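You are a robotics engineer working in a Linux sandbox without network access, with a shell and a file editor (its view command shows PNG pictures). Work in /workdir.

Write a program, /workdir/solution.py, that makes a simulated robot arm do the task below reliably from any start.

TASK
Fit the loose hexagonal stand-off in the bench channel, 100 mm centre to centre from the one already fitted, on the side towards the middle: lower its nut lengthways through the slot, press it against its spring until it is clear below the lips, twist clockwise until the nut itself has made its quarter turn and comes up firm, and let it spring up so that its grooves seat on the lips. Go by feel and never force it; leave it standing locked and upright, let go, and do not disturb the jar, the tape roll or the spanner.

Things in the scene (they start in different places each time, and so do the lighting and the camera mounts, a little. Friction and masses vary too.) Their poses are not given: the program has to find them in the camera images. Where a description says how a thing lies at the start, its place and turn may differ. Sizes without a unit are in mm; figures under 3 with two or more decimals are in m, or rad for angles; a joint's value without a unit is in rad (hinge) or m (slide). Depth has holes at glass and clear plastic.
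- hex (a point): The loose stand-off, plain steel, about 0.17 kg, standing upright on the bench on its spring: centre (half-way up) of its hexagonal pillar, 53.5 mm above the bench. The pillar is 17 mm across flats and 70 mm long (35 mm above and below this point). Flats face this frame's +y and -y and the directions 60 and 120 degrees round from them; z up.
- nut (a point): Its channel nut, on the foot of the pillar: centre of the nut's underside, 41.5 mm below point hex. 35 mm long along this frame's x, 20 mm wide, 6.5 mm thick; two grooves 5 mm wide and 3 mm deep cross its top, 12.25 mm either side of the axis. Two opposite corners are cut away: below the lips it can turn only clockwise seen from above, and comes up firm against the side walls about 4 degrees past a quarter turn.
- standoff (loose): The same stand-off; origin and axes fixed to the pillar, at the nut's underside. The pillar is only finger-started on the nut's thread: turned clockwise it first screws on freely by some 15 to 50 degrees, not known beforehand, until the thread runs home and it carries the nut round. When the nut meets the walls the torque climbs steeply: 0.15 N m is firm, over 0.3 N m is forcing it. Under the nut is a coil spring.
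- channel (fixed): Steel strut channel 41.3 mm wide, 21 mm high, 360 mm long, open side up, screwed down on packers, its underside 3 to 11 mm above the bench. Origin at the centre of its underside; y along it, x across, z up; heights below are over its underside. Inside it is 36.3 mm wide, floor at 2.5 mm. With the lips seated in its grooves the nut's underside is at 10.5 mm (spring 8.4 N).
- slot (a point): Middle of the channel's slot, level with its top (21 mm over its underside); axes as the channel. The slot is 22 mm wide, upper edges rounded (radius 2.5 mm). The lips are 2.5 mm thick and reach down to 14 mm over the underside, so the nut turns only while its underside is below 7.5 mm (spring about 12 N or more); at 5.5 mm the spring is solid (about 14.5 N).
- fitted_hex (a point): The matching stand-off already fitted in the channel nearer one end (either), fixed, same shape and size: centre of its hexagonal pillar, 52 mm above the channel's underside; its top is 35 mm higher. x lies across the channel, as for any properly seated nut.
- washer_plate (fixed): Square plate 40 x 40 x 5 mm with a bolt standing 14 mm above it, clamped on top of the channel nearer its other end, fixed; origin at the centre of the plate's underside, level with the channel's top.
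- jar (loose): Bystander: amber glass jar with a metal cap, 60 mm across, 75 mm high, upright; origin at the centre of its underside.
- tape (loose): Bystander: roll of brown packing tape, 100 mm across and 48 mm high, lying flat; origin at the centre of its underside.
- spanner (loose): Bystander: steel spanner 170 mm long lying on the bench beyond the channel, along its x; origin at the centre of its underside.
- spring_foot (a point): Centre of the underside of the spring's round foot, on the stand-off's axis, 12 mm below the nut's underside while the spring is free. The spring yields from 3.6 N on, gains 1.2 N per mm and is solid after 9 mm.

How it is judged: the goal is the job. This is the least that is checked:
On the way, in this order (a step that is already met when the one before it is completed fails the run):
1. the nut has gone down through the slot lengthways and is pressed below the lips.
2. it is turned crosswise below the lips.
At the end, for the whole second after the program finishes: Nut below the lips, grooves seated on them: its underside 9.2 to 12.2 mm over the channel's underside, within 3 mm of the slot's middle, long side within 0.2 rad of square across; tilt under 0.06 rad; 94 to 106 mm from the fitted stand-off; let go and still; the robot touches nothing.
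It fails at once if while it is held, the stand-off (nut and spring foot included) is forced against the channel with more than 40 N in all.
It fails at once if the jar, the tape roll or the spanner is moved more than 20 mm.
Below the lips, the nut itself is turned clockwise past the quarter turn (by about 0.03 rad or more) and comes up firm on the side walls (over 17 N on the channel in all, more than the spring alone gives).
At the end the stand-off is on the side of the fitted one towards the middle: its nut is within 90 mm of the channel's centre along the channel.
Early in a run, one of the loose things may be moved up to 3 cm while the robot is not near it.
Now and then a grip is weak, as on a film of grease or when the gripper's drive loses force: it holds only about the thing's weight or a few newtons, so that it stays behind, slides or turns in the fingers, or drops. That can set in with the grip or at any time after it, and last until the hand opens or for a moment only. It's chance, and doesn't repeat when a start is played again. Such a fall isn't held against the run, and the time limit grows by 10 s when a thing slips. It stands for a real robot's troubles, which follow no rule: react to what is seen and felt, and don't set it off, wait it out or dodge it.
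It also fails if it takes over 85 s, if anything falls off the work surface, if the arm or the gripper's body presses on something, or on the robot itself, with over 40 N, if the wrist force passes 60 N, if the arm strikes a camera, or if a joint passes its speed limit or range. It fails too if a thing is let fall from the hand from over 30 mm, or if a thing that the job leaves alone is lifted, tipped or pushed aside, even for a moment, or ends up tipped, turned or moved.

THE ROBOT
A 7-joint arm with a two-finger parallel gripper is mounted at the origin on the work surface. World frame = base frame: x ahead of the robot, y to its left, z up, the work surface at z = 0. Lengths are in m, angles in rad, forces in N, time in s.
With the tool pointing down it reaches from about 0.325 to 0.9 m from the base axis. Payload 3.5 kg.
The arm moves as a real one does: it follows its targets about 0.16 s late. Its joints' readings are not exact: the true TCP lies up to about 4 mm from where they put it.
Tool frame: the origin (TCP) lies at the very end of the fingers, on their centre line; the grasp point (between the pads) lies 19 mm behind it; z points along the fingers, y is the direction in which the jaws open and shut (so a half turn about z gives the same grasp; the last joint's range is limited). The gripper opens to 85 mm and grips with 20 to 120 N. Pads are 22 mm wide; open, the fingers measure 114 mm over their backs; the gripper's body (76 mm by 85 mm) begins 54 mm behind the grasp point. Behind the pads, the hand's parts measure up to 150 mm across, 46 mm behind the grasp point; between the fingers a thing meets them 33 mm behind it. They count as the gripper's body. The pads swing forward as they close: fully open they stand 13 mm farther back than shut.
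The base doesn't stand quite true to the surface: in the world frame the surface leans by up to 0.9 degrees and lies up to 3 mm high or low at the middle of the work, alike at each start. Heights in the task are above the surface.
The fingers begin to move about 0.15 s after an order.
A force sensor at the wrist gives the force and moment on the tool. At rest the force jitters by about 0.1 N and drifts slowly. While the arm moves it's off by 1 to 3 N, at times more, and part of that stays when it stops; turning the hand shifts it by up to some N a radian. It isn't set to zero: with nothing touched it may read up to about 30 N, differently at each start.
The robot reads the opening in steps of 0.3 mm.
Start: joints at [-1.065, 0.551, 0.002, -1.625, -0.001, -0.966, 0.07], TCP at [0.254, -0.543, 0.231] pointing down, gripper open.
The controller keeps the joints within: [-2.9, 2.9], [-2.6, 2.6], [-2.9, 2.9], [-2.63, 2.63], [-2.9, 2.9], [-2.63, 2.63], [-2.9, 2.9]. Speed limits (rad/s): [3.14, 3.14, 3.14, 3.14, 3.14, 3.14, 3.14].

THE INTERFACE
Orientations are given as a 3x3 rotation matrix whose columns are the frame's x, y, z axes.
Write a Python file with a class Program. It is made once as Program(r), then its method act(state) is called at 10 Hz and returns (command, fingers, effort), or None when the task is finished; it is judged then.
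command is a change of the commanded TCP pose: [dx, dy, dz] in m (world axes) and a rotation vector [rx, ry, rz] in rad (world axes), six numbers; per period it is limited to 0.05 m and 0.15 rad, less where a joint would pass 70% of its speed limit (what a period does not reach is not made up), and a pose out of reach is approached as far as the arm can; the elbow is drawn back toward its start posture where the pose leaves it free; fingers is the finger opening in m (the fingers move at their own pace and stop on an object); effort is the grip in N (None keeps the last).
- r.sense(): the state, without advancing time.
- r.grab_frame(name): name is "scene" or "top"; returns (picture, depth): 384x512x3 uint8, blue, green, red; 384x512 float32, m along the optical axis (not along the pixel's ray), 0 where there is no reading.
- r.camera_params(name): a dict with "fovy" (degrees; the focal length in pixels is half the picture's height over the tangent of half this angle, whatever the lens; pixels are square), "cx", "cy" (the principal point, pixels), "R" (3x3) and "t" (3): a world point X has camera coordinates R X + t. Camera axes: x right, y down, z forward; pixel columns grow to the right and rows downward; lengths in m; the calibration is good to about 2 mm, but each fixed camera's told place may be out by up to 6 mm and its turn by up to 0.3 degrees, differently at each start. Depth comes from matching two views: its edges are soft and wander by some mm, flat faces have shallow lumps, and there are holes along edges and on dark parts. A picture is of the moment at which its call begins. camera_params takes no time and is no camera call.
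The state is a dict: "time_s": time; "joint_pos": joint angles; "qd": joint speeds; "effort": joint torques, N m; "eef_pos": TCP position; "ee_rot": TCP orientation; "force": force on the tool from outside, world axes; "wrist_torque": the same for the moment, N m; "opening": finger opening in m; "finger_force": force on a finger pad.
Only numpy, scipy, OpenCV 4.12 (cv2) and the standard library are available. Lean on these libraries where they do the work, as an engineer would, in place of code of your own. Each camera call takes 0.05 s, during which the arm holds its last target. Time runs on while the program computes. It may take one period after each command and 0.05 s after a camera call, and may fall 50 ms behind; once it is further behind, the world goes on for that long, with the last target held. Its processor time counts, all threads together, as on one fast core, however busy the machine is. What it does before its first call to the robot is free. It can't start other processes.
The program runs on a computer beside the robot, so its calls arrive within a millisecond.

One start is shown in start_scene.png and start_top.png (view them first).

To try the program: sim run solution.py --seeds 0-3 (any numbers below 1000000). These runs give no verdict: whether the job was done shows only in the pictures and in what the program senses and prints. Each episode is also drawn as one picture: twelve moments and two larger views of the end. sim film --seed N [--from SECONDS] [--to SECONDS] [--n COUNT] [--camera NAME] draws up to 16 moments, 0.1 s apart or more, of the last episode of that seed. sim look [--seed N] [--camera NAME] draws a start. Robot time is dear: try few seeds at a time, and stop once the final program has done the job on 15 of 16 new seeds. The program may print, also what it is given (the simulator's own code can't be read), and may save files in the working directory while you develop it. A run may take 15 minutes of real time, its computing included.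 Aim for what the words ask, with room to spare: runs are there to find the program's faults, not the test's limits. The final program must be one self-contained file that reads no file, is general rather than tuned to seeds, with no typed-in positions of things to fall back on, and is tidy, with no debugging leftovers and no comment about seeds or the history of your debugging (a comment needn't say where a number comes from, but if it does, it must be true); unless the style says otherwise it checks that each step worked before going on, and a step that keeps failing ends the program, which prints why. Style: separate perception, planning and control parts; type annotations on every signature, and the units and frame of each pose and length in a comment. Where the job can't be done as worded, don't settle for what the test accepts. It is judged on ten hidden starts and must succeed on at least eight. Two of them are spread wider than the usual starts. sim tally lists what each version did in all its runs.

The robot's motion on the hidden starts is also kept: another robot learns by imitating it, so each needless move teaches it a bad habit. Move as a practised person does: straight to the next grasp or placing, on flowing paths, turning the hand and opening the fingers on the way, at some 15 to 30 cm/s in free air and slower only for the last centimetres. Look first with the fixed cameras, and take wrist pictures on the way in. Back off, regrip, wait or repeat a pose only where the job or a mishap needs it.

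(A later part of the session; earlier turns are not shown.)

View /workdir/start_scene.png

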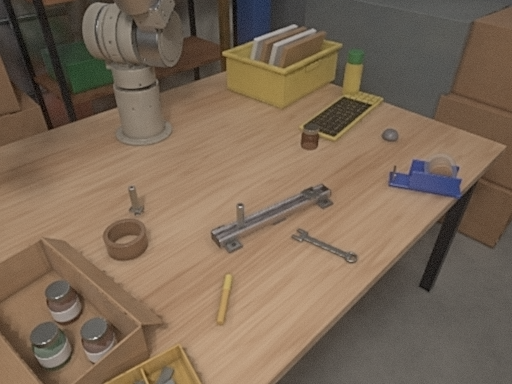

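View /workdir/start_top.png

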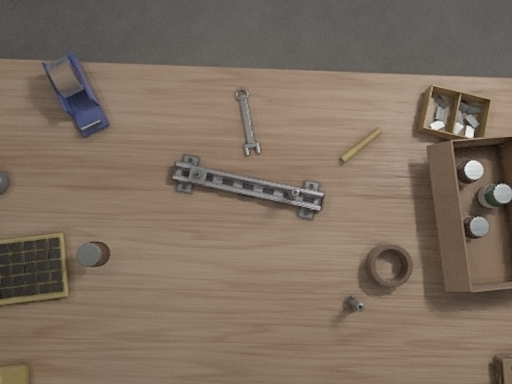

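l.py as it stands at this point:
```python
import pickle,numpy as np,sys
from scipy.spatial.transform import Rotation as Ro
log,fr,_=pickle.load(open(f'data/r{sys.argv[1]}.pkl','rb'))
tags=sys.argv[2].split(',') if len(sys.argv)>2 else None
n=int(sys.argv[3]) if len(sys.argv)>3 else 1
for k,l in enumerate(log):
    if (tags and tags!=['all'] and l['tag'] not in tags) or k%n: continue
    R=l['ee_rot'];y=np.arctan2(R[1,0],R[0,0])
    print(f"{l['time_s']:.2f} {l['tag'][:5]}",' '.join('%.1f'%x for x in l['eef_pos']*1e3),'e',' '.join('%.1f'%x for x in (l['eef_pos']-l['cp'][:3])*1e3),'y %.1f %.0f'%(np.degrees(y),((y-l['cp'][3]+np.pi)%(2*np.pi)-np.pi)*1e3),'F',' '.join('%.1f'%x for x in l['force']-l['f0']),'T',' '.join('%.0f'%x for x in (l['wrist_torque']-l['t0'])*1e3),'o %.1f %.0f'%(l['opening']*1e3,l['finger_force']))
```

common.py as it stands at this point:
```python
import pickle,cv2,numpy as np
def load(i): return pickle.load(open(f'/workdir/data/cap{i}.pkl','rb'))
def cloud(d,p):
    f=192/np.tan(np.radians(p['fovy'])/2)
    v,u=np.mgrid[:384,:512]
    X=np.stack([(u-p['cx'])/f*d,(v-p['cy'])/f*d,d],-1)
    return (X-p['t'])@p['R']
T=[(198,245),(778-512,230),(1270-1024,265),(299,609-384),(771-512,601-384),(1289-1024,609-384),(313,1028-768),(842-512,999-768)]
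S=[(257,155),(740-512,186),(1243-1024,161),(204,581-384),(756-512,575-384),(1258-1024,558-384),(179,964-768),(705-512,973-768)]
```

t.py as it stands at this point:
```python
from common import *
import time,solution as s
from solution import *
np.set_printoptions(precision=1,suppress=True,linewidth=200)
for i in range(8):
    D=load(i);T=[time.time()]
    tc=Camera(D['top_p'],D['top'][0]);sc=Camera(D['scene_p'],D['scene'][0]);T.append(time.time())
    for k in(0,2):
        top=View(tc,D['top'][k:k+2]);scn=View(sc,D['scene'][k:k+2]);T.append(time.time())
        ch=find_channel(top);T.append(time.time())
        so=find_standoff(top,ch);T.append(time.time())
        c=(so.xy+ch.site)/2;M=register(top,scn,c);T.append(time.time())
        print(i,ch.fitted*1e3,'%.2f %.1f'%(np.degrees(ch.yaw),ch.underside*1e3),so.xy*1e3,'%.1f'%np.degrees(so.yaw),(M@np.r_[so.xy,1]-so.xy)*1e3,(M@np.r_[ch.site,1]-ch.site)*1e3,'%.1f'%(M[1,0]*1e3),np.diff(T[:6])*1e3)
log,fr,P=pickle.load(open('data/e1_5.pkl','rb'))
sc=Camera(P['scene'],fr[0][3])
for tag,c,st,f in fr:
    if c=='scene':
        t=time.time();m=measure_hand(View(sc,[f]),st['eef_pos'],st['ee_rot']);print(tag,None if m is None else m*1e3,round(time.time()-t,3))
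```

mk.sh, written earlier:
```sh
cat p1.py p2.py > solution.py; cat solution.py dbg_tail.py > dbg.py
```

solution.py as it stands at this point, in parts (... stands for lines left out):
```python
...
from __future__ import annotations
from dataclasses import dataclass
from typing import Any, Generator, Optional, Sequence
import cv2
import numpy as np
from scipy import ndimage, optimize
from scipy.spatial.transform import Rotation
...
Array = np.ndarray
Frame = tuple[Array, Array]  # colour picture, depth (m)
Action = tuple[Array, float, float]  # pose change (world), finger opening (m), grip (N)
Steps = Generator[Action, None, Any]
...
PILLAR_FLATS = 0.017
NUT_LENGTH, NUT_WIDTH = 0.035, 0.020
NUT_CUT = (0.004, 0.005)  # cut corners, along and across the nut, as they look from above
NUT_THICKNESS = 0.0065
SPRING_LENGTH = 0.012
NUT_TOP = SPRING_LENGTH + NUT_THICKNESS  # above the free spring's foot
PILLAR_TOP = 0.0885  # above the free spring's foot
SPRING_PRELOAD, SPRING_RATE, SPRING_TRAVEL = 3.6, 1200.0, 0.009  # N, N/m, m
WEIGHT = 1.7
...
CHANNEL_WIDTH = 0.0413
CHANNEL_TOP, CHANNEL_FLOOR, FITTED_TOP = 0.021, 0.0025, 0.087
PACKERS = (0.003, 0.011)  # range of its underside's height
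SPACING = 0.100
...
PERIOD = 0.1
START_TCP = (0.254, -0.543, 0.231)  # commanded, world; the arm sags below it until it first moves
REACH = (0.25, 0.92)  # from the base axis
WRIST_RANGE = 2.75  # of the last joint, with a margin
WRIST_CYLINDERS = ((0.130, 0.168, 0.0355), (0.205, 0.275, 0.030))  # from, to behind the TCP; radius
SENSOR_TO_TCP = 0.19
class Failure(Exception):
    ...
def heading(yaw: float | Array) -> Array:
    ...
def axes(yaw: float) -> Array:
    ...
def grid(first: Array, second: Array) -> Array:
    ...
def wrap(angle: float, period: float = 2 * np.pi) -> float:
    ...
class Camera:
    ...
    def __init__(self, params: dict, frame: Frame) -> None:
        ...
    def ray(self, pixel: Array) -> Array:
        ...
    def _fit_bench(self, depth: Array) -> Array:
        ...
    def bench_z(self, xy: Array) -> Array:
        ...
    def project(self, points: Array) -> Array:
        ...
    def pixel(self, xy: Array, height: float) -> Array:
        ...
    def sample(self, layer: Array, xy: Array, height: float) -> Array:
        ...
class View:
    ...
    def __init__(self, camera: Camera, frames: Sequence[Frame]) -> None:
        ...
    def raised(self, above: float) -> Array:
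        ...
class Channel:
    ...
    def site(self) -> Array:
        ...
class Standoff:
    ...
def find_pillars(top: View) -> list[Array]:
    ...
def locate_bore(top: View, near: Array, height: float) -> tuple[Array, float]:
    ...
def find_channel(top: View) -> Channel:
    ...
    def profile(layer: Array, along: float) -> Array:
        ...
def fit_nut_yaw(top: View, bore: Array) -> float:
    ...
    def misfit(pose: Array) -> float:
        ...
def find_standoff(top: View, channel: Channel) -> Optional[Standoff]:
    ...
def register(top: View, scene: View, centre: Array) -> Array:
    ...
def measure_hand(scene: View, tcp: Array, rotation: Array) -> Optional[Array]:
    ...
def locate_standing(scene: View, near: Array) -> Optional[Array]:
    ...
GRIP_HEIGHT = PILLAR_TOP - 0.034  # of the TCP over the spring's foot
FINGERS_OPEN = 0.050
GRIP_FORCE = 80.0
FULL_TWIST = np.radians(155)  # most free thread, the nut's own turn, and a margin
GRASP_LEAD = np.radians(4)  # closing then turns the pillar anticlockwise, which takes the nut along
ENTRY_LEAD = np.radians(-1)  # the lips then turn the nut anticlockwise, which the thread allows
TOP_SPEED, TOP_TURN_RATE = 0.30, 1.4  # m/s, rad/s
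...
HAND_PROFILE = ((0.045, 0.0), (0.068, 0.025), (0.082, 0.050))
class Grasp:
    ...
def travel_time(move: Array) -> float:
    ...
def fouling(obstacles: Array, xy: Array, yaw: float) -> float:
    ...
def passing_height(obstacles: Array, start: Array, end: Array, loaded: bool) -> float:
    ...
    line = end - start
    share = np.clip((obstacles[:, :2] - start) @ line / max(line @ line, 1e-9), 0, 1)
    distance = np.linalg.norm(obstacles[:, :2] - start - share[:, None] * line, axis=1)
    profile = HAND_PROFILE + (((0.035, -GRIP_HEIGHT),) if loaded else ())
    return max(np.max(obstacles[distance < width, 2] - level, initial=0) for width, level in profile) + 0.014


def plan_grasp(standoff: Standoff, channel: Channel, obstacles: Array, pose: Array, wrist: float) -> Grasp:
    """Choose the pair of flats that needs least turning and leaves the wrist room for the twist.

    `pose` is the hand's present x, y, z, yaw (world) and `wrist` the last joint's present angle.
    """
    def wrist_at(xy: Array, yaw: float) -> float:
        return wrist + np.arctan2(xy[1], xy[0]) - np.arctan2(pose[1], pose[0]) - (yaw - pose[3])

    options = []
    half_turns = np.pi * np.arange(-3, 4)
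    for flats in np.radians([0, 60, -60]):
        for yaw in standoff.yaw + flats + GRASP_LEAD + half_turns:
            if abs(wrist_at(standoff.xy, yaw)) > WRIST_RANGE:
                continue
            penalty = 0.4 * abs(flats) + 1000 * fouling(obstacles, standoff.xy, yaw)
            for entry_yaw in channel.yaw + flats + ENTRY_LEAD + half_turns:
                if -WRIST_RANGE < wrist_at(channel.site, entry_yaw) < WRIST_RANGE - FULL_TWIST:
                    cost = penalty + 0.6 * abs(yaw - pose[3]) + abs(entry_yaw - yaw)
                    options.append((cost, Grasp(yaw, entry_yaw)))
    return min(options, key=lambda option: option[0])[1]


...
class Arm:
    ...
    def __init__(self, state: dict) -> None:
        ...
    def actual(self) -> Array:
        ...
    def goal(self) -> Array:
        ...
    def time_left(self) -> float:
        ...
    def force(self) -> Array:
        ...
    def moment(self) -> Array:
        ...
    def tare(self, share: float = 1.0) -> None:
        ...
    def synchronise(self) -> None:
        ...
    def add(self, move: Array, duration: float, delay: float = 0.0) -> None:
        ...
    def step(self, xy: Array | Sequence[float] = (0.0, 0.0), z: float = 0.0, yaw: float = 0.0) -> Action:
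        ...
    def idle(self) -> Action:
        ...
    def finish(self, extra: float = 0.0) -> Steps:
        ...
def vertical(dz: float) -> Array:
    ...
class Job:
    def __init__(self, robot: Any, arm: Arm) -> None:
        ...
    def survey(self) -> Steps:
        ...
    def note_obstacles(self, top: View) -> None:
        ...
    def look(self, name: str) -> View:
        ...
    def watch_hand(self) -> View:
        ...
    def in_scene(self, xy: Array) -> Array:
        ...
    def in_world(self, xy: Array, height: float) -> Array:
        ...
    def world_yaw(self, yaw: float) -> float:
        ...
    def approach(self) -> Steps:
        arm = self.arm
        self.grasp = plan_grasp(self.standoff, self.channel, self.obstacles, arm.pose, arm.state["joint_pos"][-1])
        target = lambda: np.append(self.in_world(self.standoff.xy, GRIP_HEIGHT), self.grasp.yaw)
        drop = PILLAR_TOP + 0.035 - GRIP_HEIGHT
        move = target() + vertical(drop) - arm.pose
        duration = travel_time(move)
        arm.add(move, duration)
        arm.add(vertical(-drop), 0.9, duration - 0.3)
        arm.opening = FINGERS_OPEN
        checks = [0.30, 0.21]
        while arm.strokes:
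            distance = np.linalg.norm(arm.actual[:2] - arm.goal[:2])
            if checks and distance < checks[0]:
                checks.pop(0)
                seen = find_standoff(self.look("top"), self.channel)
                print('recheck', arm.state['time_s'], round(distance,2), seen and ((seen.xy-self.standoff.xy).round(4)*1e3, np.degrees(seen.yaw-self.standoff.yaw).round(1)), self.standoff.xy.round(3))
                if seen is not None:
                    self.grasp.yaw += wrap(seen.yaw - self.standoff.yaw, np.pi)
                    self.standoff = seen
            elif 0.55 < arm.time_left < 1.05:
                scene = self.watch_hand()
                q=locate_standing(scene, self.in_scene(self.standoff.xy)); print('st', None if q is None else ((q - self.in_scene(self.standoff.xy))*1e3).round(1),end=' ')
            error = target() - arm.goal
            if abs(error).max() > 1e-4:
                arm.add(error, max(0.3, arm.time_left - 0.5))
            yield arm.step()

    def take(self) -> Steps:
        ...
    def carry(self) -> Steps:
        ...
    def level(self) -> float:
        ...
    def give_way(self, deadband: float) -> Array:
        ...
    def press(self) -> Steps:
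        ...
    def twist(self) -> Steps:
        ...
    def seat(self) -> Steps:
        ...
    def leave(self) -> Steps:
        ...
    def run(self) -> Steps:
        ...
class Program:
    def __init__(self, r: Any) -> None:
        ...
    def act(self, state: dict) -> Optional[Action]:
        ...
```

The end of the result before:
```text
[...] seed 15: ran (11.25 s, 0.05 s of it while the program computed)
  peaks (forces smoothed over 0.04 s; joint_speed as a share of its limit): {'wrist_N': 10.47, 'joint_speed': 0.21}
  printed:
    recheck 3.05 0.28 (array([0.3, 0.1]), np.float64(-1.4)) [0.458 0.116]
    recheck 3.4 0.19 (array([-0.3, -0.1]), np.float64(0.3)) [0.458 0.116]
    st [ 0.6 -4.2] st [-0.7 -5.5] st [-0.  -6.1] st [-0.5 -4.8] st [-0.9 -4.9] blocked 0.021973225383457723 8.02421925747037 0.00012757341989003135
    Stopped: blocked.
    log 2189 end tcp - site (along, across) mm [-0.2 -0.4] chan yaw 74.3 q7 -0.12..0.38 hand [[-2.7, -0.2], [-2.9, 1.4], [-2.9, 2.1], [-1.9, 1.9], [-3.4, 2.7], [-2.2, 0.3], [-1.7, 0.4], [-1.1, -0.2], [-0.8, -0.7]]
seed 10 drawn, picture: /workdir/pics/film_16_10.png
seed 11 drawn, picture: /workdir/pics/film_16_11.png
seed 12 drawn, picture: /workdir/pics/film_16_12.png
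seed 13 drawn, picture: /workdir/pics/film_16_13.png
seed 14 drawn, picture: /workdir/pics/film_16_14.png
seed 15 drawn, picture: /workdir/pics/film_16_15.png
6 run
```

```bash
cd /workdir; for n in 8602 4095 2189; do echo == $n; python3 l.py $n take,carry | head -12;  python3 l.py $n press | tail -14; done; echo; python3 l.py 8541 press,twist,seat,leave 2
cat > v.py <<'E'
import sys
from common import *
from solution import *
rows=[]
for n in sys.argv[1:]:
    log,fr,P=pickle.load(open(f'data/r{n}.pkl','rb'))
    F=[x for x in fr if x[1]=='scene'];cam=Camera(P['scene'],F[0][3]);o=[]
    for tag,c,st,f in [F[3],F[6]]+F[-5:-4]+F[-3:]:
        u,v=cam.project(st['eef_pos']-[0,0,.02]);h=26
        im=cv2.resize(cv2.getRectSubPix(f[0],(2*h,2*h),(float(u),float(v))),(312,312),interpolation=cv2.INTER_CUBIC);cv2.putText(im,n+tag,(5,15),0,.5,(255,255,255));o.append(im)
    rows.append(np.hstack(o))
cv2.imwrite('pics/s.png',np.vstack(rows))
E
python3 v.py 8602 4095 2189 8541 4266
```

View /workdir/pics/s.png

```text
== 8602
4.25 take 506.4 -121.2 58.2 e -0.0 -0.4 6.1 y -16.3 -1 F 3.8 12.0 -3.4 T -572 215 149 o 50.1 0
4.35 take 506.2 -121.1 54.2 e -0.2 -0.3 2.1 y -16.3 -1 F 3.7 11.5 -3.7 T -569 205 150 o 50.1 0
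4.45 take 505.9 -121.1 52.9 e -0.5 -0.3 0.8 y -16.3 -1 F 3.3 11.3 -3.0 T -567 220 152 o 44.1 0
4.55 take 506.7 -121.2 53.0 e 0.3 -0.4 0.9 y -16.3 -0 F 3.4 11.4 -3.0 T -580 199 155 o 29.4 0
4.65 take 507.2 -121.1 53.0 e 0.7 -0.4 0.9 y -16.3 -1 F 4.1 12.0 -3.0 T -481 52 149 o 14.1 1
4.75 take 507.5 -121.5 53.0 e 1.1 -0.8 0.9 y -16.3 -0 F 4.0 11.1 -1.0 T -621 72 156 o 8.9 68
4.85 carry 507.6 -121.5 52.9 e 1.2 -0.7 0.8 y -16.3 -0 F 3.9 10.8 -0.7 T -704 129 168 o 8.9 68
4.95 carry 507.5 -121.4 52.8 e 1.1 -0.7 -2.3 y -16.3 -0 F 4.5 10.8 -0.7 T -760 -36 169 o 8.9 68
5.05 carry 505.6 -120.7 53.5 e -0.9 0.1 -9.1 y -16.3 -1 F 2.8 11.6 -5.3 T -550 249 150 o 8.9 68
5.15 carry 505.3 -120.7 58.8 e -1.2 0.0 -13.6 y -16.3 -1 F 3.2 11.8 -5.0 T -595 180 162 o 8.9 68
5.25 carry 506.3 -121.1 68.0 e -0.1 -0.3 -14.2 y -16.3 -1 F 3.7 11.3 -4.7 T -585 181 147 o 8.9 68
5.35 carry 507.1 -121.2 78.0 e -0.7 -1.5 -11.7 y -16.3 -14 F 3.4 11.1 -4.7 T -586 197 146 o 8.9 68
8.45 press 659.2 -4.2 70.3 e 0.4 -0.3 1.4 y 77.8 -0 F 0.1 0.1 0.0 T 4 -5 -1 o 8.9 68
8.55 press 659.2 -4.2 69.6 e 0.4 -0.4 1.5 y 77.8 -0 F -0.1 0.1 -0.0 T -8 2 -4 o 8.9 68
8.65 press 659.2 -4.2 68.9 e 0.4 -0.4 1.4 y 77.8 -0 F 0.0 0.0 0.0 T -4 -2 3 o 8.9 68
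8.75 press 659.2 -4.2 68.2 e 0.4 -0.4 1.4 y 77.8 -0 F 0.1 0.2 -0.0 T -1 8 -3 o 8.9 68
8.85 press 659.2 -4.2 67.5 e 0.4 -0.4 1.4 y 77.8 -0 F -0.1 -0.1 -0.0 T 5 -3 -2 o 8.9 68
8.95 press 659.3 -4.2 66.9 e 0.5 -0.4 1.5 y 77.8 -1 F -0.4 0.2 2.7 T 26 105 -13 o 8.9 68
9.05 press 659.4 -4.2 66.7 e 0.7 -0.4 2.0 y 77.8 -0 F -0.8 0.8 6.5 T 16 308 -20 o 8.9 69
9.15 press 659.7 -4.4 66.4 e 0.9 -0.6 2.5 y 77.8 -0 F -1.1 0.7 10.6 T -10 473 -41 o 8.9 69
9.25 press 659.9 -4.6 66.3 e 1.1 -0.7 -0.1 y 77.8 -0 F -1.4 0.6 12.3 T -42 560 -31 o 8.9 70
9.35 press 659.8 -4.6 66.5 e 1.0 -0.7 0.1 y 77.8 -1 F -1.3 -0.1 6.8 T -129 435 -24 o 8.9 69
9.45 press 659.6 -4.6 66.7 e 0.8 -0.7 0.3 y 77.8 -1 F -0.7 -0.7 3.4 T -166 229 1 o 8.9 68
9.55 press 659.5 -4.5 66.7 e 0.7 -0.6 0.3 y 77.8 -0 F -0.3 -0.9 3.5 T -202 142 10 o 8.9 68
9.65 press 659.5 -4.5 66.7 e 0.7 -0.6 0.3 y 77.8 -0 F -0.2 -0.8 3.5 T -230 101 13 o 8.9 68
9.75 press 659.4 -4.4 66.7 e 0.7 -0.6 0.3 y 77.8 -0 F 0.0 -1.0 3.3 T -259 52 19 o 8.9 68
== 4095
5.35 take 574.7 111.3 64.0 e -0.1 -0.4 6.1 y 78.5 -0 F 6.1 4.1 -3.0 T -20 -16 -78 o 50.1 0
5.45 take 574.8 111.3 60.0 e -0.1 -0.4 2.1 y 78.5 -0 F 5.4 4.1 -2.7 T -24 -10 -78 o 50.1 0
5.55 take 575.2 111.4 59.0 e 0.4 -0.4 1.0 y 78.5 -0 F 6.0 4.1 -2.9 T -21 -7 -79 o 44.1 0
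5.65 take 575.5 111.4 59.0 e 0.7 -0.3 1.0 y 78.5 -0 F 5.9 4.4 -3.0 T -28 -13 -72 o 29.4 0
5.75 take 575.7 111.3 59.0 e 0.9 -0.4 1.1 y 78.5 -1 F 5.6 4.2 -0.1 T -77 141 -82 o 16.7 78
5.85 carry 575.7 111.3 58.9 e 0.8 -0.4 1.0 y 78.5 -1 F 5.8 4.1 -0.3 T -82 25 -74 o 16.4 78
5.95 carry 575.6 111.4 59.0 e 0.8 -0.4 -7.2 y 78.5 -0 F 6.3 3.8 -0.7 T -153 -127 -74 o 16.4 78
6.05 carry 573.2 111.3 62.4 e -1.6 -0.4 -24.3 y 78.5 -1 F 5.5 3.9 -5.6 T -21 36 -80 o 16.4 78
6.15 carry 573.4 111.0 77.5 e -1.4 -0.7 -36.0 y 78.5 -1 F 5.6 4.7 -6.0 T -5 -11 -77 o 16.4 78
6.25 carry 574.7 110.7 101.2 e -0.1 -1.1 -39.1 y 78.5 -1 F 6.3 5.0 -4.9 T -27 -7 -88 o 16.4 78
6.35 carry 575.7 110.6 127.3 e 0.8 3.9 -33.6 y 78.4 13 F 4.0 5.1 -3.5 T 13 -2 -88 o 16.4 78
6.45 carry 576.6 108.7 150.3 e 1.4 15.7 -18.7 y 77.9 44 F 6.4 6.1 -2.8 T 55 -10 -88 o 16.4 78
8.45 press 582.0 -105.4 82.3 e 1.6 -0.3 3.8 y 41.6 -0 F 0.6 0.1 0.6 T 50 -253 4 o 16.4 78
8.55 press 581.9 -105.5 80.3 e 1.5 -0.3 3.5 y 41.6 -0 F 1.0 0.1 0.2 T 49 -224 3 o 16.4 78
8.65 press 580.4 -105.5 78.1 e -0.0 -0.4 2.1 y 41.6 -1 F -0.9 -0.3 -0.5 T -43 208 -1 o 16.4 78
8.75 press 579.5 -105.7 76.5 e -0.8 -0.6 1.1 y 41.6 -1 F -0.5 -0.1 -0.2 T -30 138 -2 o 16.4 78
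8.85 press 580.1 -105.6 75.9 e -0.3 -0.5 1.2 y 41.6 -1 F -0.4 0.0 -0.1 T -8 75 -4 o 16.4 78
8.95 press 580.3 -105.7 75.3 e -0.1 -0.6 1.3 y 41.6 -1 F -0.1 0.1 0.1 T -23 50 3 o 16.4 78
9.05 press 580.4 -105.9 75.1 e 0.0 -0.7 1.8 y 41.6 -1 F -1.2 0.8 5.8 T 234 336 -7 o 16.4 79
9.15 press 580.5 -105.9 74.9 e 0.2 -0.8 2.4 y 41.5 -1 F -1.9 1.4 12.0 T 427 633 -23 o 16.4 79
9.25 press 580.6 -106.0 74.8 e 0.2 -0.8 -0.1 y 41.5 -1 F -2.1 2.2 15.2 T 580 737 -27 o 16.4 80
9.35 press 580.6 -106.0 74.9 e 0.2 -0.9 -0.0 y 41.5 -2 F -2.0 2.0 12.3 T 525 661 -19 o 16.4 79
9.45 press 580.5 -106.0 75.0 e 0.1 -0.9 0.1 y 41.5 -2 F -1.4 1.3 8.8 T 395 479 -9 o 16.4 79
9.55 press 580.5 -106.0 75.0 e 0.1 -0.9 0.1 y 41.5 -2 F -1.2 1.1 8.3 T 369 420 -18 o 16.4 79
9.65 press 580.4 -106.0 75.0 e 0.1 -0.9 0.1 y 41.5 -2 F -1.2 1.3 8.3 T 385 380 -16 o 16.4 79
9.75 press 580.4 -106.0 75.0 e 0.1 -0.9 0.1 y 41.5 -2 F -1.0 1.3 8.1 T 397 355 -12 o 16.4 79
== 2189
5.30 take 456.7 120.3 59.9 e 0.1 -0.5 6.2 y 1.2 -1 F -1.9 -1.6 3.7 T 118 -175 -1 o 50.1 0
5.40 take 456.4 120.2 55.8 e -0.3 -0.6 2.1 y 1.2 -0 F -2.0 -1.9 4.0 T 124 -180 -13 o 50.1 0
5.50 take 456.2 120.1 54.6 e -0.4 -0.7 0.9 y 1.2 -1 F -2.4 -1.8 3.9 T 113 -163 -10 o 44.1 0
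5.60 take 457.0 120.4 54.7 e 0.3 -0.4 0.9 y 1.2 -0 F -2.3 -1.7 3.8 T 116 -188 2 o 29.4 0
5.70 take 457.2 120.5 54.6 e 0.6 -0.4 0.9 y 1.2 -1 F -2.7 -1.2 6.2 T 51 -167 -6 o 15.8 78
5.80 carry 457.4 120.5 54.5 e 0.7 -0.4 0.8 y 1.2 -1 F -3.1 -1.7 6.6 T 93 5 -7 o 15.8 78
5.90 carry 457.3 120.5 54.5 e 0.7 -0.4 -2.3 y 1.2 -1 F -2.6 -1.8 6.3 T 98 -133 4 o 15.8 78
6.00 carry 456.5 120.4 55.6 e -0.2 -0.4 -9.0 y 1.2 -0 F -2.7 -1.1 1.4 T 124 -169 3 o 15.8 78
6.10 carry 456.1 120.2 61.0 e -0.6 -0.7 -13.5 y 1.2 -1 F -2.6 -1.7 1.7 T 114 -179 -1 o 15.8 78
6.20 carry 456.8 120.3 70.2 e 0.1 -0.6 -14.3 y 1.2 -1 F -2.4 -1.5 2.8 T 116 -178 -1 o 15.8 78
6.30 carry 457.5 120.4 80.3 e -2.7 1.7 -11.9 y 1.2 -3 F -2.7 -1.7 3.2 T 144 -143 -12 o 15.8 78
6.40 carry 460.1 119.6 88.8 e -9.9 7.0 -6.3 y 1.5 -8 F -2.7 -1.8 2.7 T 163 -89 9 o 15.8 78
8.60 press 664.6 -6.3 73.8 e 0.7 -0.4 3.9 y 13.2 -0 F -1.4 1.0 9.6 T 251 474 -7 o 15.8 79
8.70 press 664.6 -6.3 72.3 e 0.8 -0.5 3.0 y 13.2 -0 F -1.8 0.8 11.1 T 271 534 -4 o 15.8 79
8.80 press 664.8 -6.4 71.3 e 1.1 -0.6 2.5 y 13.2 -0 F -1.1 -0.1 11.7 T 68 297 -11 o 15.8 79
8.90 press 664.6 -6.5 69.7 e 0.9 -0.6 1.2 y 13.1 -0 F -0.2 -0.2 -0.2 T -11 18 -1 o 15.8 79
9.00 press 664.2 -6.0 68.5 e 0.4 -0.2 0.7 y 13.2 -0 F 0.3 -0.0 0.1 T 13 -12 -2 o 15.8 79
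9.10 press 663.8 -6.2 67.9 e -0.0 -0.4 0.8 y 13.1 -0 F 0.1 0.2 1.0 T 62 -20 -3 o 15.8 80
9.20 press 663.9 -6.2 67.8 e 0.1 -0.4 1.4 y 13.2 -0 F -0.9 0.2 3.4 T 107 292 5 o 15.8 80
9.30 press 664.0 -6.2 67.7 e 0.2 -0.4 2.0 y 13.1 -0 F -2.0 0.6 8.0 T 296 618 -1 o 15.8 80
9.40 press 664.0 -6.3 67.6 e 0.3 -0.4 -0.1 y 13.1 -1 F -2.9 1.0 10.6 T 377 805 3 o 15.8 81
9.50 press 664.0 -6.2 67.7 e 0.3 -0.4 -0.0 y 13.1 -1 F -2.7 0.8 8.1 T 285 749 11 o 15.8 81
9.60 press 664.1 -6.2 67.7 e 0.4 -0.4 0.1 y 13.1 -1 F -2.0 0.3 4.8 T 183 505 16 o 15.8 80
9.70 press 664.3 -6.2 67.8 e 0.6 -0.3 0.1 y 13.1 -0 F -1.2 0.3 2.1 T 102 326 14 o 15.8 80
9.80 press 664.3 -6.2 67.9 e 0.5 -0.3 0.2 y 13.1 -0 F -0.7 0.2 0.7 T 62 211 9 o 15.8 80
9.90 press 664.3 -6.2 67.9 e 0.5 -0.3 0.2 y 13.1 -1 F -0.6 0.3 0.5 T 68 159 9 o 15.8 80

8.01 press 661.8 113.4 91.8 e -0.1 -0.8 2.2 y 80.8 -1 F 0.0 0.0 0.0 T 0 0 0 o 15.8 78
8.21 press 662.3 113.8 89.0 e 0.4 -0.4 3.0 y 80.8 -0 F 0.0 -0.0 0.2 T 2 -4 6 o 15.8 78
8.41 press 662.2 113.8 85.4 e 0.3 -0.4 3.0 y 80.8 -0 F 0.1 0.1 -0.1 T 0 -2 5 o 15.8 78
8.61 press 662.2 113.9 81.8 e 0.3 -0.4 1.9 y 80.8 -0 F -0.0 -0.0 -0.1 T 5 -0 2 o 15.8 78
8.81 press 662.3 113.9 79.9 e 0.4 -0.3 1.4 y 80.8 -0 F -0.1 -0.0 -0.0 T -6 2 2 o 15.8 78
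9.01 press 662.3 113.9 78.6 e 0.4 -0.3 1.4 y 80.8 -0 F 0.2 -0.1 0.0 T 0 -2 7 o 15.8 78
9.21 press 662.3 113.8 77.1 e 0.4 -0.4 1.4 y 80.8 -0 F 0.1 -0.0 -0.0 T 10 0 -5 o 15.8 78
9.41 press 662.0 113.9 75.7 e 0.1 -0.4 1.3 y 80.8 -0 F -0.8 0.3 0.2 T 35 174 16 o 15.8 78
9.61 press 661.9 113.8 74.2 e 0.0 -0.4 1.2 y 80.8 -0 F -1.1 0.2 0.5 T 40 279 17 o 15.8 78
9.81 press 661.9 113.8 72.8 e 0.1 -0.4 1.3 y 80.8 -0 F -1.6 0.1 0.8 T 46 370 25 o 15.8 78
10.01 press 662.0 113.8 71.5 e 0.2 -0.4 1.3 y 80.8 -0 F -2.0 0.4 3.6 T 82 483 20 o 15.8 78
10.21 press 662.0 113.8 70.6 e 0.4 -0.5 1.9 y 80.8 -1 F -3.2 0.7 6.6 T 129 840 18 o 15.8 79
10.41 press 662.0 113.8 69.2 e 0.6 -0.5 1.8 y 80.8 -1 F -3.6 0.4 8.3 T 131 878 23 o 15.8 79
10.61 press 662.0 113.8 68.0 e 0.9 -0.5 2.1 y 80.8 -1 F -3.6 0.2 9.8 T 123 888 15 o 15.8 79
10.81 press 662.0 113.8 66.8 e 1.1 -0.6 2.1 y 80.8 -1 F -3.4 0.4 10.3 T 119 873 3 o 15.8 79
11.01 press 662.0 113.8 65.8 e 1.3 -0.6 2.1 y 80.8 -0 F -3.4 0.5 11.3 T 108 864 16 o 15.8 79
11.21 press 662.0 113.8 65.1 e 1.5 -0.6 2.1 y 80.8 -0 F -3.2 0.4 11.9 T 99 837 8 o 15.8 79
11.41 press 662.0 113.8 64.5 e 1.7 -0.6 2.0 y 80.8 -0 F -2.9 0.3 12.4 T 74 779 6 o 15.8 79
11.61 press 661.9 113.8 64.0 e 1.9 -0.7 2.1 y 80.8 -0 F -2.8 0.1 12.1 T 66 712 5 o 15.8 79
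11.81 press 661.9 113.8 63.6 e 2.0 -0.7 2.1 y 80.8 -0 F -2.9 0.0 12.9 T 45 691 2 o 15.8 79
12.01 press 661.9 113.8 63.3 e 2.2 -0.7 2.1 y 80.8 -0 F -2.6 -0.0 12.9 T 35 661 8 o 15.8 79
12.21 twist 661.9 113.8 63.0 e 2.2 -0.7 2.1 y 80.7 18 F -2.5 0.0 13.4 T 55 639 17 o 15.8 79
12.41 twist 661.8 113.8 62.9 e 2.2 -0.7 1.9 y 78.1 72 F -3.5 0.4 13.9 T 62 864 -6 o 15.8 80
12.61 twist 661.6 114.0 62.8 e 2.1 -0.6 1.8 y 71.8 103 F -3.5 0.0 13.3 T 78 911 -48 o 15.8 79
12.81 twist 661.3 114.2 62.6 e 2.0 -0.4 1.7 y 64.1 107 F -3.7 0.6 14.0 T 113 966 -134 o 15.8 79
13.01 twist 661.1 114.4 62.6 e 1.9 -0.2 1.6 y 56.1 108 F -3.7 0.4 14.0 T 194 996 -208 o 15.8 79
13.21 twist 661.1 114.6 62.6 e 2.0 0.0 1.6 y 48.1 108 F -3.6 0.3 14.1 T 234 967 -235 o 15.8 79
13.41 twist 661.2 114.8 62.6 e 2.3 0.2 1.6 y 40.1 109 F -3.4 0.2 13.1 T 299 856 -294 o 15.8 79
13.61 twist 661.4 115.0 62.6 e 2.5 0.3 1.6 y 32.1 109 F -3.3 0.4 12.3 T 343 774 -324 o 15.8 79
13.81 twist 661.5 115.1 62.6 e 2.7 0.5 1.7 y 24.1 109 F -2.3 0.8 13.6 T 438 706 -353 o 15.8 79
14.01 twist 661.1 115.7 62.5 e 2.4 1.0 1.6 y 16.1 110 F -3.6 2.0 14.3 T 651 818 -328 o 15.8 79
14.21 twist 660.8 116.2 62.4 e 2.2 1.5 1.4 y 8.1 110 F -3.7 2.8 13.5 T 854 898 -329 o 15.8 79
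14.41 twist 660.6 116.5 62.4 e 2.2 1.8 1.4 y 0.1 110 F -3.5 3.6 13.9 T 961 895 -345 o 15.8 79
14.61 twist 660.5 116.7 62.3 e 2.3 2.0 1.3 y -7.4 85 F -3.1 2.6 13.4 T 995 838 -354 o 15.8 79
14.81 twist 660.6 116.8 62.3 e 2.5 2.0 1.3 y -12.9 58 F -3.5 3.1 13.9 T 1035 766 -325 o 15.8 79
15.01 twist 660.6 116.8 62.3 e 2.7 2.1 1.3 y -16.6 37 F -3.3 3.1 13.7 T 1023 743 -319 o 15.8 79
15.21 twist 660.5 116.9 62.3 e 2.7 2.1 1.3 y -18.5 14 F -2.9 3.1 13.7 T 976 594 -297 o 15.8 79
15.41 twist 660.5 116.9 62.3 e 2.8 2.1 1.3 y -19.3 10 F -2.5 3.3 13.7 T 997 552 -306 o 15.8 79
15.61 twist 660.5 117.0 62.4 e 2.8 2.2 1.4 y -19.9 10 F -2.6 3.1 13.4 T 991 549 -300 o 15.8 79
15.81 twist 660.5 117.0 62.4 e 2.9 2.1 1.4 y -20.5 9 F -2.4 3.2 13.5 T 1030 518 -292 o 15.8 79
16.01 twist 660.4 117.0 62.4 e 3.0 2.1 1.4 y -21.1 9 F -2.6 3.4 13.4 T 1025 507 -298 o 15.8 79
16.21 twist 660.4 117.0 62.4 e 3.0 2.2 1.5 y -21.6 9 F -2.3 3.2 13.5 T 1038 490 -261 o 15.8 79
16.41 twist 660.4 117.0 62.5 e 3.1 2.2 1.5 y -22.2 9 F -2.3 3.2 13.5 T 1048 491 -271 o 15.8 79
16.61 twist 660.4 117.0 62.5 e 3.1 2.2 1.5 y -22.8 9 F -2.2 3.3 13.4 T 1064 476 -288 o 15.8 79
16.81 twist 660.4 117.0 62.5 e 3.1 2.2 1.5 y -23.4 9 F -1.9 3.5 13.6 T 1045 448 -306 o 15.8 79
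17.01 twist 660.4 117.0 62.5 e 3.1 2.2 1.5 y -23.9 9 F -2.0 3.4 13.7 T 1065 452 -275 o 15.8 79
17.21 twist 660.3 117.0 62.5 e 3.2 2.2 1.5 y -24.5 9 F -2.0 3.7 13.6 T 1071 453 -277 o 15.8 79
17.41 twist 660.3 117.0 62.6 e 3.2 2.2 1.6 y -25.1 9 F -2.1 3.6 13.7 T 1063 453 -271 o 15.8 79
17.61 twist 660.3 117.1 62.6 e 3.2 2.2 1.6 y -25.6 9 F -2.1 3.6 13.7 T 1086 429 -272 o 15.8 79
17.81 twist 660.3 117.1 62.6 e 3.3 2.2 1.6 y -26.2 9 F -2.2 3.3 13.6 T 1079 429 -272 o 15.8 79
18.01 twist 660.3 117.1 62.6 e 3.3 2.2 1.6 y -26.8 9 F -2.2 3.4 13.9 T 1069 415 -280 o 15.8 79
18.21 twist 660.3 117.1 62.6 e 3.3 2.2 1.6 y -27.7 13 F -2.1 3.4 13.5 T 1105 395 -258 o 15.8 79
18.41 twist 660.3 117.1 62.6 e 3.4 2.2 1.6 y -28.8 21 F -1.8 3.9 13.6 T 1113 384 -261 o 15.8 79
18.61 twist 660.3 117.1 62.6 e 3.4 2.2 1.6 y -30.3 23 F -1.7 3.5 13.6 T 1098 358 -255 o 15.8 79
18.81 twist 660.3 117.1 62.6 e 3.4 2.1 1.7 y -31.9 23 F -1.6 3.2 13.7 T 1086 353 -268 o 15.8 79
19.01 twist 660.3 117.1 62.7 e 3.5 2.1 1.7 y -33.5 23 F -1.8 3.3 13.4 T 1096 325 -248 o 15.8 79
19.21 twist 660.4 117.0 62.7 e 3.5 2.1 1.7 y -35.1 22 F -1.6 3.4 13.7 T 1076 314 -249 o 15.8 79
19.41 twist 660.4 117.0 62.7 e 3.6 2.1 1.7 y -36.7 22 F -1.7 3.8 13.5 T 1049 298 -247 o 15.8 79
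19.61 twist 660.4 117.0 62.7 e 3.5 2.1 1.7 y -38.3 23 F -1.5 3.6 13.8 T 1078 302 -171 o 15.8 79
19.81 twist 660.3 117.1 62.7 e 3.5 2.1 1.7 y -39.5 12 F -1.7 3.4 13.7 T 1088 316 -127 o 15.8 79
20.01 twist 660.3 117.1 62.7 e 3.5 2.2 1.7 y -40.2 10 F -1.6 3.7 13.8 T 1108 319 -110 o 15.8 79
20.21 twist 660.3 117.1 62.7 e 3.5 2.2 1.7 y -40.8 10 F -1.9 3.5 13.8 T 1115 323 -112 o 15.8 79
20.41 twist 660.2 117.1 62.7 e 3.5 2.2 1.7 y -41.3 5 F -1.6 3.5 13.8 T 1118 341 -99 o 15.8 79
20.61 seat 660.2 117.1 62.7 e 3.5 2.2 1.7 y -41.5 3 F -1.7 3.6 13.7 T 1123 330 -104 o 15.8 79
20.81 seat 660.2 117.1 62.7 e 3.4 2.2 1.1 y -40.9 -31 F -1.4 3.3 12.4 T 1056 274 -203 o 15.8 79
21.01 seat 660.1 117.0 63.2 e 3.4 2.0 1.0 y -38.9 -12 F -1.3 3.3 11.5 T 1087 252 -271 o 15.8 79
21.21 seat 660.1 117.0 63.7 e 3.4 2.0 0.9 y -38.3 -2 F -1.2 3.5 11.0 T 1067 241 -274 o 15.8 79
21.41 seat 660.1 117.0 64.2 e 3.4 2.0 0.8 y -38.2 0 F -1.6 3.4 10.9 T 1043 277 -279 o 15.8 79
21.61 seat 660.1 117.0 64.7 e 3.4 2.0 0.7 y -38.2 0 F -1.5 3.1 10.1 T 1014 311 -275 o 15.8 79
21.81 seat 660.1 117.0 65.1 e 3.4 2.0 0.6 y -38.2 0 F -1.4 3.0 9.7 T 990 316 -265 o 15.8 79
22.01 seat 660.1 117.0 65.7 e 3.4 2.0 0.5 y -38.2 0 F -1.3 3.1 9.4 T 990 269 -270 o 15.8 79
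22.21 seat 660.1 117.0 66.2 e 3.4 2.0 0.4 y -38.2 0 F -1.0 3.1 8.6 T 991 241 -276 o 15.8 79
22.41 seat 660.1 117.0 66.6 e 3.3 2.0 0.3 y -38.2 0 F -0.8 3.1 7.4 T 975 180 -276 o 15.8 79
22.61 seat 659.8 116.9 67.0 e 3.0 2.0 0.0 y -38.2 1 F 1.4 4.3 5.0 T 1316 -427 -266 o 15.8 79
22.81 leave 659.6 116.8 67.2 e 2.9 1.9 -0.1 y -38.2 0 F 3.5 5.2 0.4 T 1507 -856 -259 o 15.8 78
23.01 leave 656.6 113.0 66.9 e -0.2 -1.9 -0.4 y -38.3 -2 F -0.9 -0.0 1.9 T 256 103 -270 o 36.6 0
23.21 leave 657.0 114.1 67.6 e 0.2 -0.8 -3.6 y -38.3 -1 F -0.9 0.2 1.5 T 265 86 -276 o 50.1 0
23.41 leave 655.5 114.1 76.8 e -1.2 -0.9 -18.0 y -38.2 -1 F -0.5 0.0 0.2 T 268 105 -280 o 50.1 0
23.61 leave 657.4 114.4 103.8 e 0.7 -0.5 -19.7 y -38.2 -1 F -1.1 0.3 1.9 T 263 90 -281 o 50.1 0
23.81 leave 658.0 114.6 128.9 e 1.2 -0.4 -8.4 y -38.2 -1 F -0.6 0.3 2.1 T 266 93 -276 o 50.1 0
24.01 leave 657.2 114.5 136.6 e 0.5 -0.4 -0.7 y -38.2 -1 F -0.7 0.0 1.9 T 262 93 -272 o 50.1 0
```

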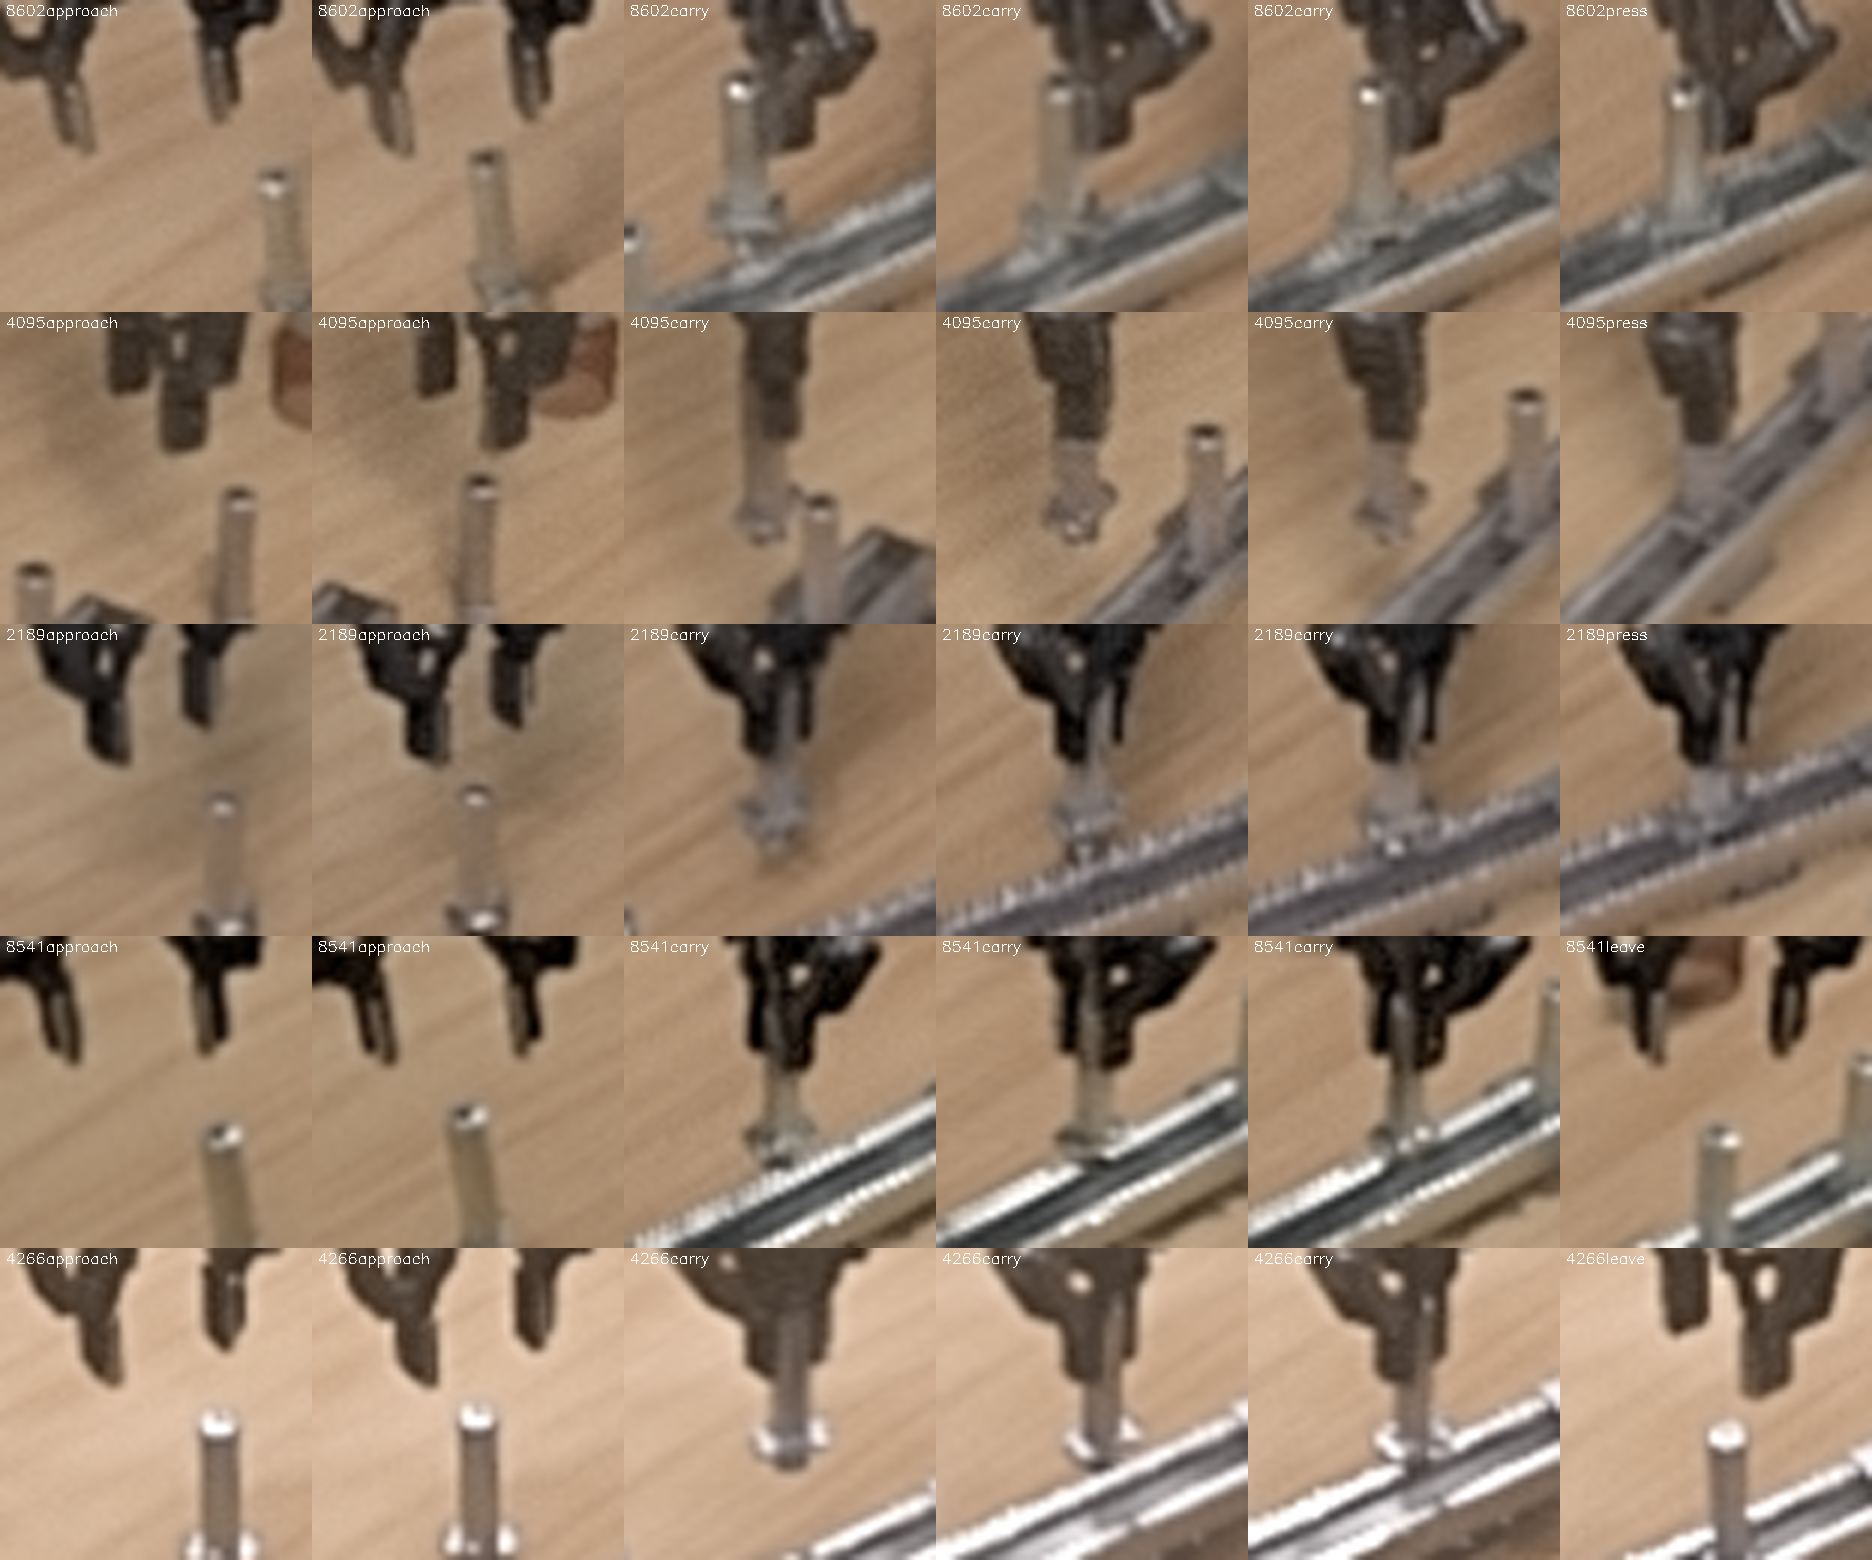

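```bash
cd /workdir; python3 l.py 8602 approach | tail -12 | cut -c1-40; cp p1.py p1_.py; cat >> p1.py <<'E'
def track(before: View, now: View, xy: Array) -> tuple[Array, float]:
    """Where the stand-off that stood at xy in `before` is `now` (both scene), and the match's quality."""
    camera, fine, search = now.camera, 4, 16  # subsamples per pixel, pixels
    foot, top = camera.pixel(xy, NUT_TOP - 0.012), camera.pixel(xy, PILLAR_TOP)
    middle, half = (foot + top) / 2, np.ceil(abs(top - foot) / 2).astype(int) + 7

    def cut(view: View, reach: Array) -> Array:
        patch = cv2.getRectSubPix(view.image, tuple(2 * reach + 1), tuple(np.round(middle)))
        return cv2.resize(np.log(patch + 20), None, fx=fine, fy=fine, interpolation=cv2.INTER_CUBIC)

    template = cut(before, half)
    mask = np.zeros(template.shape[:2], np.float32)
    ends = np.round((np.array([foot, top]) - np.round(middle) + half + 0.5) * fine).astype(int)
    cv2.line(mask, tuple(ends[0]), tuple(ends[1]), 1.0, 10 * fine)
    score = cv2.matchTemplate(cut(now, half + search), template, cv2.TM_CCOEFF_NORMED, mask=mask)
    _, quality, _, place = cv2.minMaxLoc(score)
    shift = np.array(place) / fine - search
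    slopes = np.array([camera.pixel(xy + step, PILLAR_TOP / 2) - camera.pixel(xy, PILLAR_TOP / 2) for step in np.eye(2) * 0.001])
    return xy + 0.001 * np.linalg.solve(slopes.T, shift), quality


E
sh mk.sh; cat > t.py <<'E'
from common import *
import time
from solution import *
np.set_printoptions(precision=1,suppress=True,linewidth=200)
for n in '1041 4266 5508 8602 8541 4095 2189'.split():
    log,fr,P=pickle.load(open(f'data/r{n}.pkl','rb'))
    Tf=[x[3] for x in fr if x[1]=='top'];S=[x for x in fr if x[1]=='scene']
    tc=Camera(P['top'],Tf[0]);sc=Camera(P['scene'],S[0][3]);top=View(tc,Tf[:2]);ref=View(sc,[S[0][3],S[1][3]])
    ch=find_channel(top);so=find_standoff(top,ch);M=register(top,ref,(so.xy+ch.site)/2);xy=M@np.r_[so.xy,1]
    s2=find_standoff(View(tc,Tf[-1:]),ch)
    out=[]
    for x in S[2:]:
        if x[0]!='approach':continue
        v=View(sc,[x[3]]);t=time.time();p,q=track(ref,v,xy);t=time.time()-t;out.append(f"{(p-xy)*1e3} {q:.2f} z{x[2]['eef_pos'][2]*1e3:.0f}")
    print(n,(s2.xy-so.xy)*1e3,'|',*out,round(t,3))
E
python3 t.py
cat > e2_tail.py <<'E'

def _run(self):
    global GRASP_LEAD
    arm=self.arm
    yield from self.survey()
    for lead,k in ((10,0),(5,60),(5,-60),(-10,0)):
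        self.hand_offsets=[]
        y=self.standoff.yaw+np.radians(lead+k); y=wrap(y-.3,np.pi)+.3
        globals()['plan_grasp']=lambda *a:Grasp(y,0)
        yield from self.approach()
        yield from self.take()
        yield from arm.finish(.3)
        a=arm.actual; pred=self.in_world(self.standoff.xy,0)[:2]; before=self.standoff; op=arm.state['opening']
        arm.opening=.05; yield from arm.finish(.5)
        arm.add(vertical(.08),.6); arm.add(np.array([-.08,-.3,0,0]),1.6,.4); yield from arm.finish(.3)
        top=View(self.cameras['top'],[self.robot.grab_frame('top') for _ in range(3)])
        s=find_standoff(top,self.channel); self.standoff=s
        print('\nLEAD',lead,k,'open %.1f'%(op*1e3),'nut turned %.1f'%np.degrees(wrap(s.yaw-before.yaw,np.pi)),'nut-hand %.1f'%np.degrees(wrap(s.yaw+np.radians(k)-a[3],np.pi)),'jaw dir',axes(a[3])[1].round(2),'pillar-tcp in (pad,jaw)',((self.in_world(s.xy,0)[:2]-a[:2])@axes(a[3]).T*1e3).round(1),'moved',((s.xy-before.xy)@axes(a[3]).T*1e3).round(1))
Job.run=_run
E
cat solution.py e2_tail.py dbg_tail.py > e2.py; sim run e2.py --seeds 14-15 | grep -E "^seed|LEAD|log|Error|Stop"
```

```text
2.80 appro 446.9 -229.4 150.6 e -17.1 -3
2.90 appro 459.1 -209.0 145.2 e -16.0 -2
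3.00 appro 469.6 -189.7 139.8 e -15.3 -2
3.15 appro 483.0 -167.4 133.9 e -10.1 -1
3.30 appro 491.8 -153.2 129.6 e -7.4 -15
3.45 appro 498.4 -140.8 124.0 e -4.9 -11
3.60 appro 503.0 -130.8 115.7 e -2.7 -7.
3.75 appro 506.1 -124.9 105.7 e -0.3 -4.
3.85 appro 507.4 -123.1 97.6 e 1.0 -2.4 
3.95 appro 507.1 -121.9 86.7 e 0.7 -1.2 
4.05 appro 506.7 -121.5 75.4 e 0.3 -0.8 
4.15 appro 506.5 -121.3 65.6 e 0.1 -0.6 
1041 [-0.2  0.1] | [0. 0.] 0.99 z146 [0. 0.] 0.99 z141 [0. 0.] 0.99 z137 [0. 0.] 0.99 z132 [0. 0.] 0.99 z124 0.144
4266 [-0. -0.] | [0. 0.] 1.00 z132 [0. 0.] 1.00 z128 [0. 0.] 1.00 z126 [0. 0.] 1.00 z122 [0. 0.] 1.00 z116 0.139
5508 [0.1 0.1] | [0. 0.] 0.96 z133 [0. 0.] 0.95 z129 [0. 0.] 0.96 z126 [0. 0.] 0.96 z122 [0. 0.] 0.96 z115 0.155
8602 [0.1 0.1] | [0. 0.] 0.91 z140 [-12.5   9.2] 0.85 z134 [-12.5   9.2] 0.86 z130 [-12.5   9.2] 0.82 z124 [-12.2   8.1] 0.72 z116 0.183
8541 [ -6.8 -26.9] | [ -6.  -28.2] 0.85 z141 [ -6.  -28.2] 0.86 z135 [ -6.9 -27.5] 0.86 z132 [ -6.9 -27.5] 0.86 z127 [ -6.  -28.2] 0.87 z120 0.153
4095 [21.6 -5.4] | [22.2 -6.7] 0.91 z136 [22.2 -6.7] 0.92 z133 [22.2 -6.7] 0.91 z131 [22.2 -6.7] 0.88 z127 [22.2 -6.7] 0.84 z120 0.15
2189 [-0. -0.] | [0.6 0.5] 0.84 z134 [0.6 0.5] 0.82 z131 [0. 0.] 0.81 z128 [0. 0.] 0.82 z123 [0. 0.] 0.83 z116 0.172
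seed 14: ran (30.21 s, 0.06 s of it while the program computed)
    LEAD 10 0 open 17.0 nut turned 0.5 nut-hand -9.5 jaw dir [0.58 0.82] pillar-tcp in (pad,jaw) [-1.   2.1] moved [-0.5  1.8]
    LEAD 5 60 open 16.4 nut turned 4.0 nut-hand -1.0 jaw dir [-0.35  0.94] pillar-tcp in (pad,jaw) [-1.   5.3] moved [-0.6  4.8]
    LEAD 5 -60 open 16.7 nut turned -1.3 nut-hand -6.2 jaw dir [-1.    0.07] pillar-tcp in (pad,jaw) [0.6 1.6] moved [0.2 0.9]
    LEAD -10 0 open 15.6 nut turned 0.7 nut-hand 10.7 jaw dir [0.76 0.65] pillar-tcp in (pad,jaw) [-1.   1.5] moved [-0.3  1.6]
    log 4095 end tcp - site (along, across) mm [  56.8 -101. ] chan yaw 282.6 q7 -1.77..0.94 hand [[2.0, -3.7], [1.9, -3.6], [1.8, -4.2], [1.4, -3.9], [1.1, -3.6]]
seed 15: ran (30.05 s)
    LEAD 10 0 open 16.7 nut turned -1.7 nut-hand -11.7 jaw dir [-0.92  0.38] pillar-tcp in (pad,jaw) [ 22.1 -11.2] moved [ 22.3 -12. ]
    LEAD 5 60 open 16.1 nut turned 5.1 nut-hand 0.2 jaw dir [0.86 0.5 ] pillar-tcp in (pad,jaw) [-1.2  2.8] moved [-0.7  3. ]
    LEAD 5 -60 open 16.1 nut turned 3.4 nut-hand -1.5 jaw dir [-0.11  0.99] pillar-tcp in (pad,jaw) [-2.   5.5] moved [-1.5  5.1]
    LEAD -10 0 open 15.8 nut turned 1.5 nut-hand 11.5 jaw dir [-0.81  0.58] pillar-tcp in (pad,jaw) [-0.2  1.6] moved [-0.   0.9]
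    log 2189 end tcp - site (along, across) mm [-214.4  217.6] chan yaw 74.3 q7 -1.57..1.11 hand [[-3.5, -0.1], [-3.5, 2.1], [-2.8, 2.2], [-1.2, 2.0], [-1.9, 2.1]]
seed 14 drawn, picture: /workdir/pics/film_18_14.png
seed 15 drawn, picture: /workdir/pics/film_18_15.png
```

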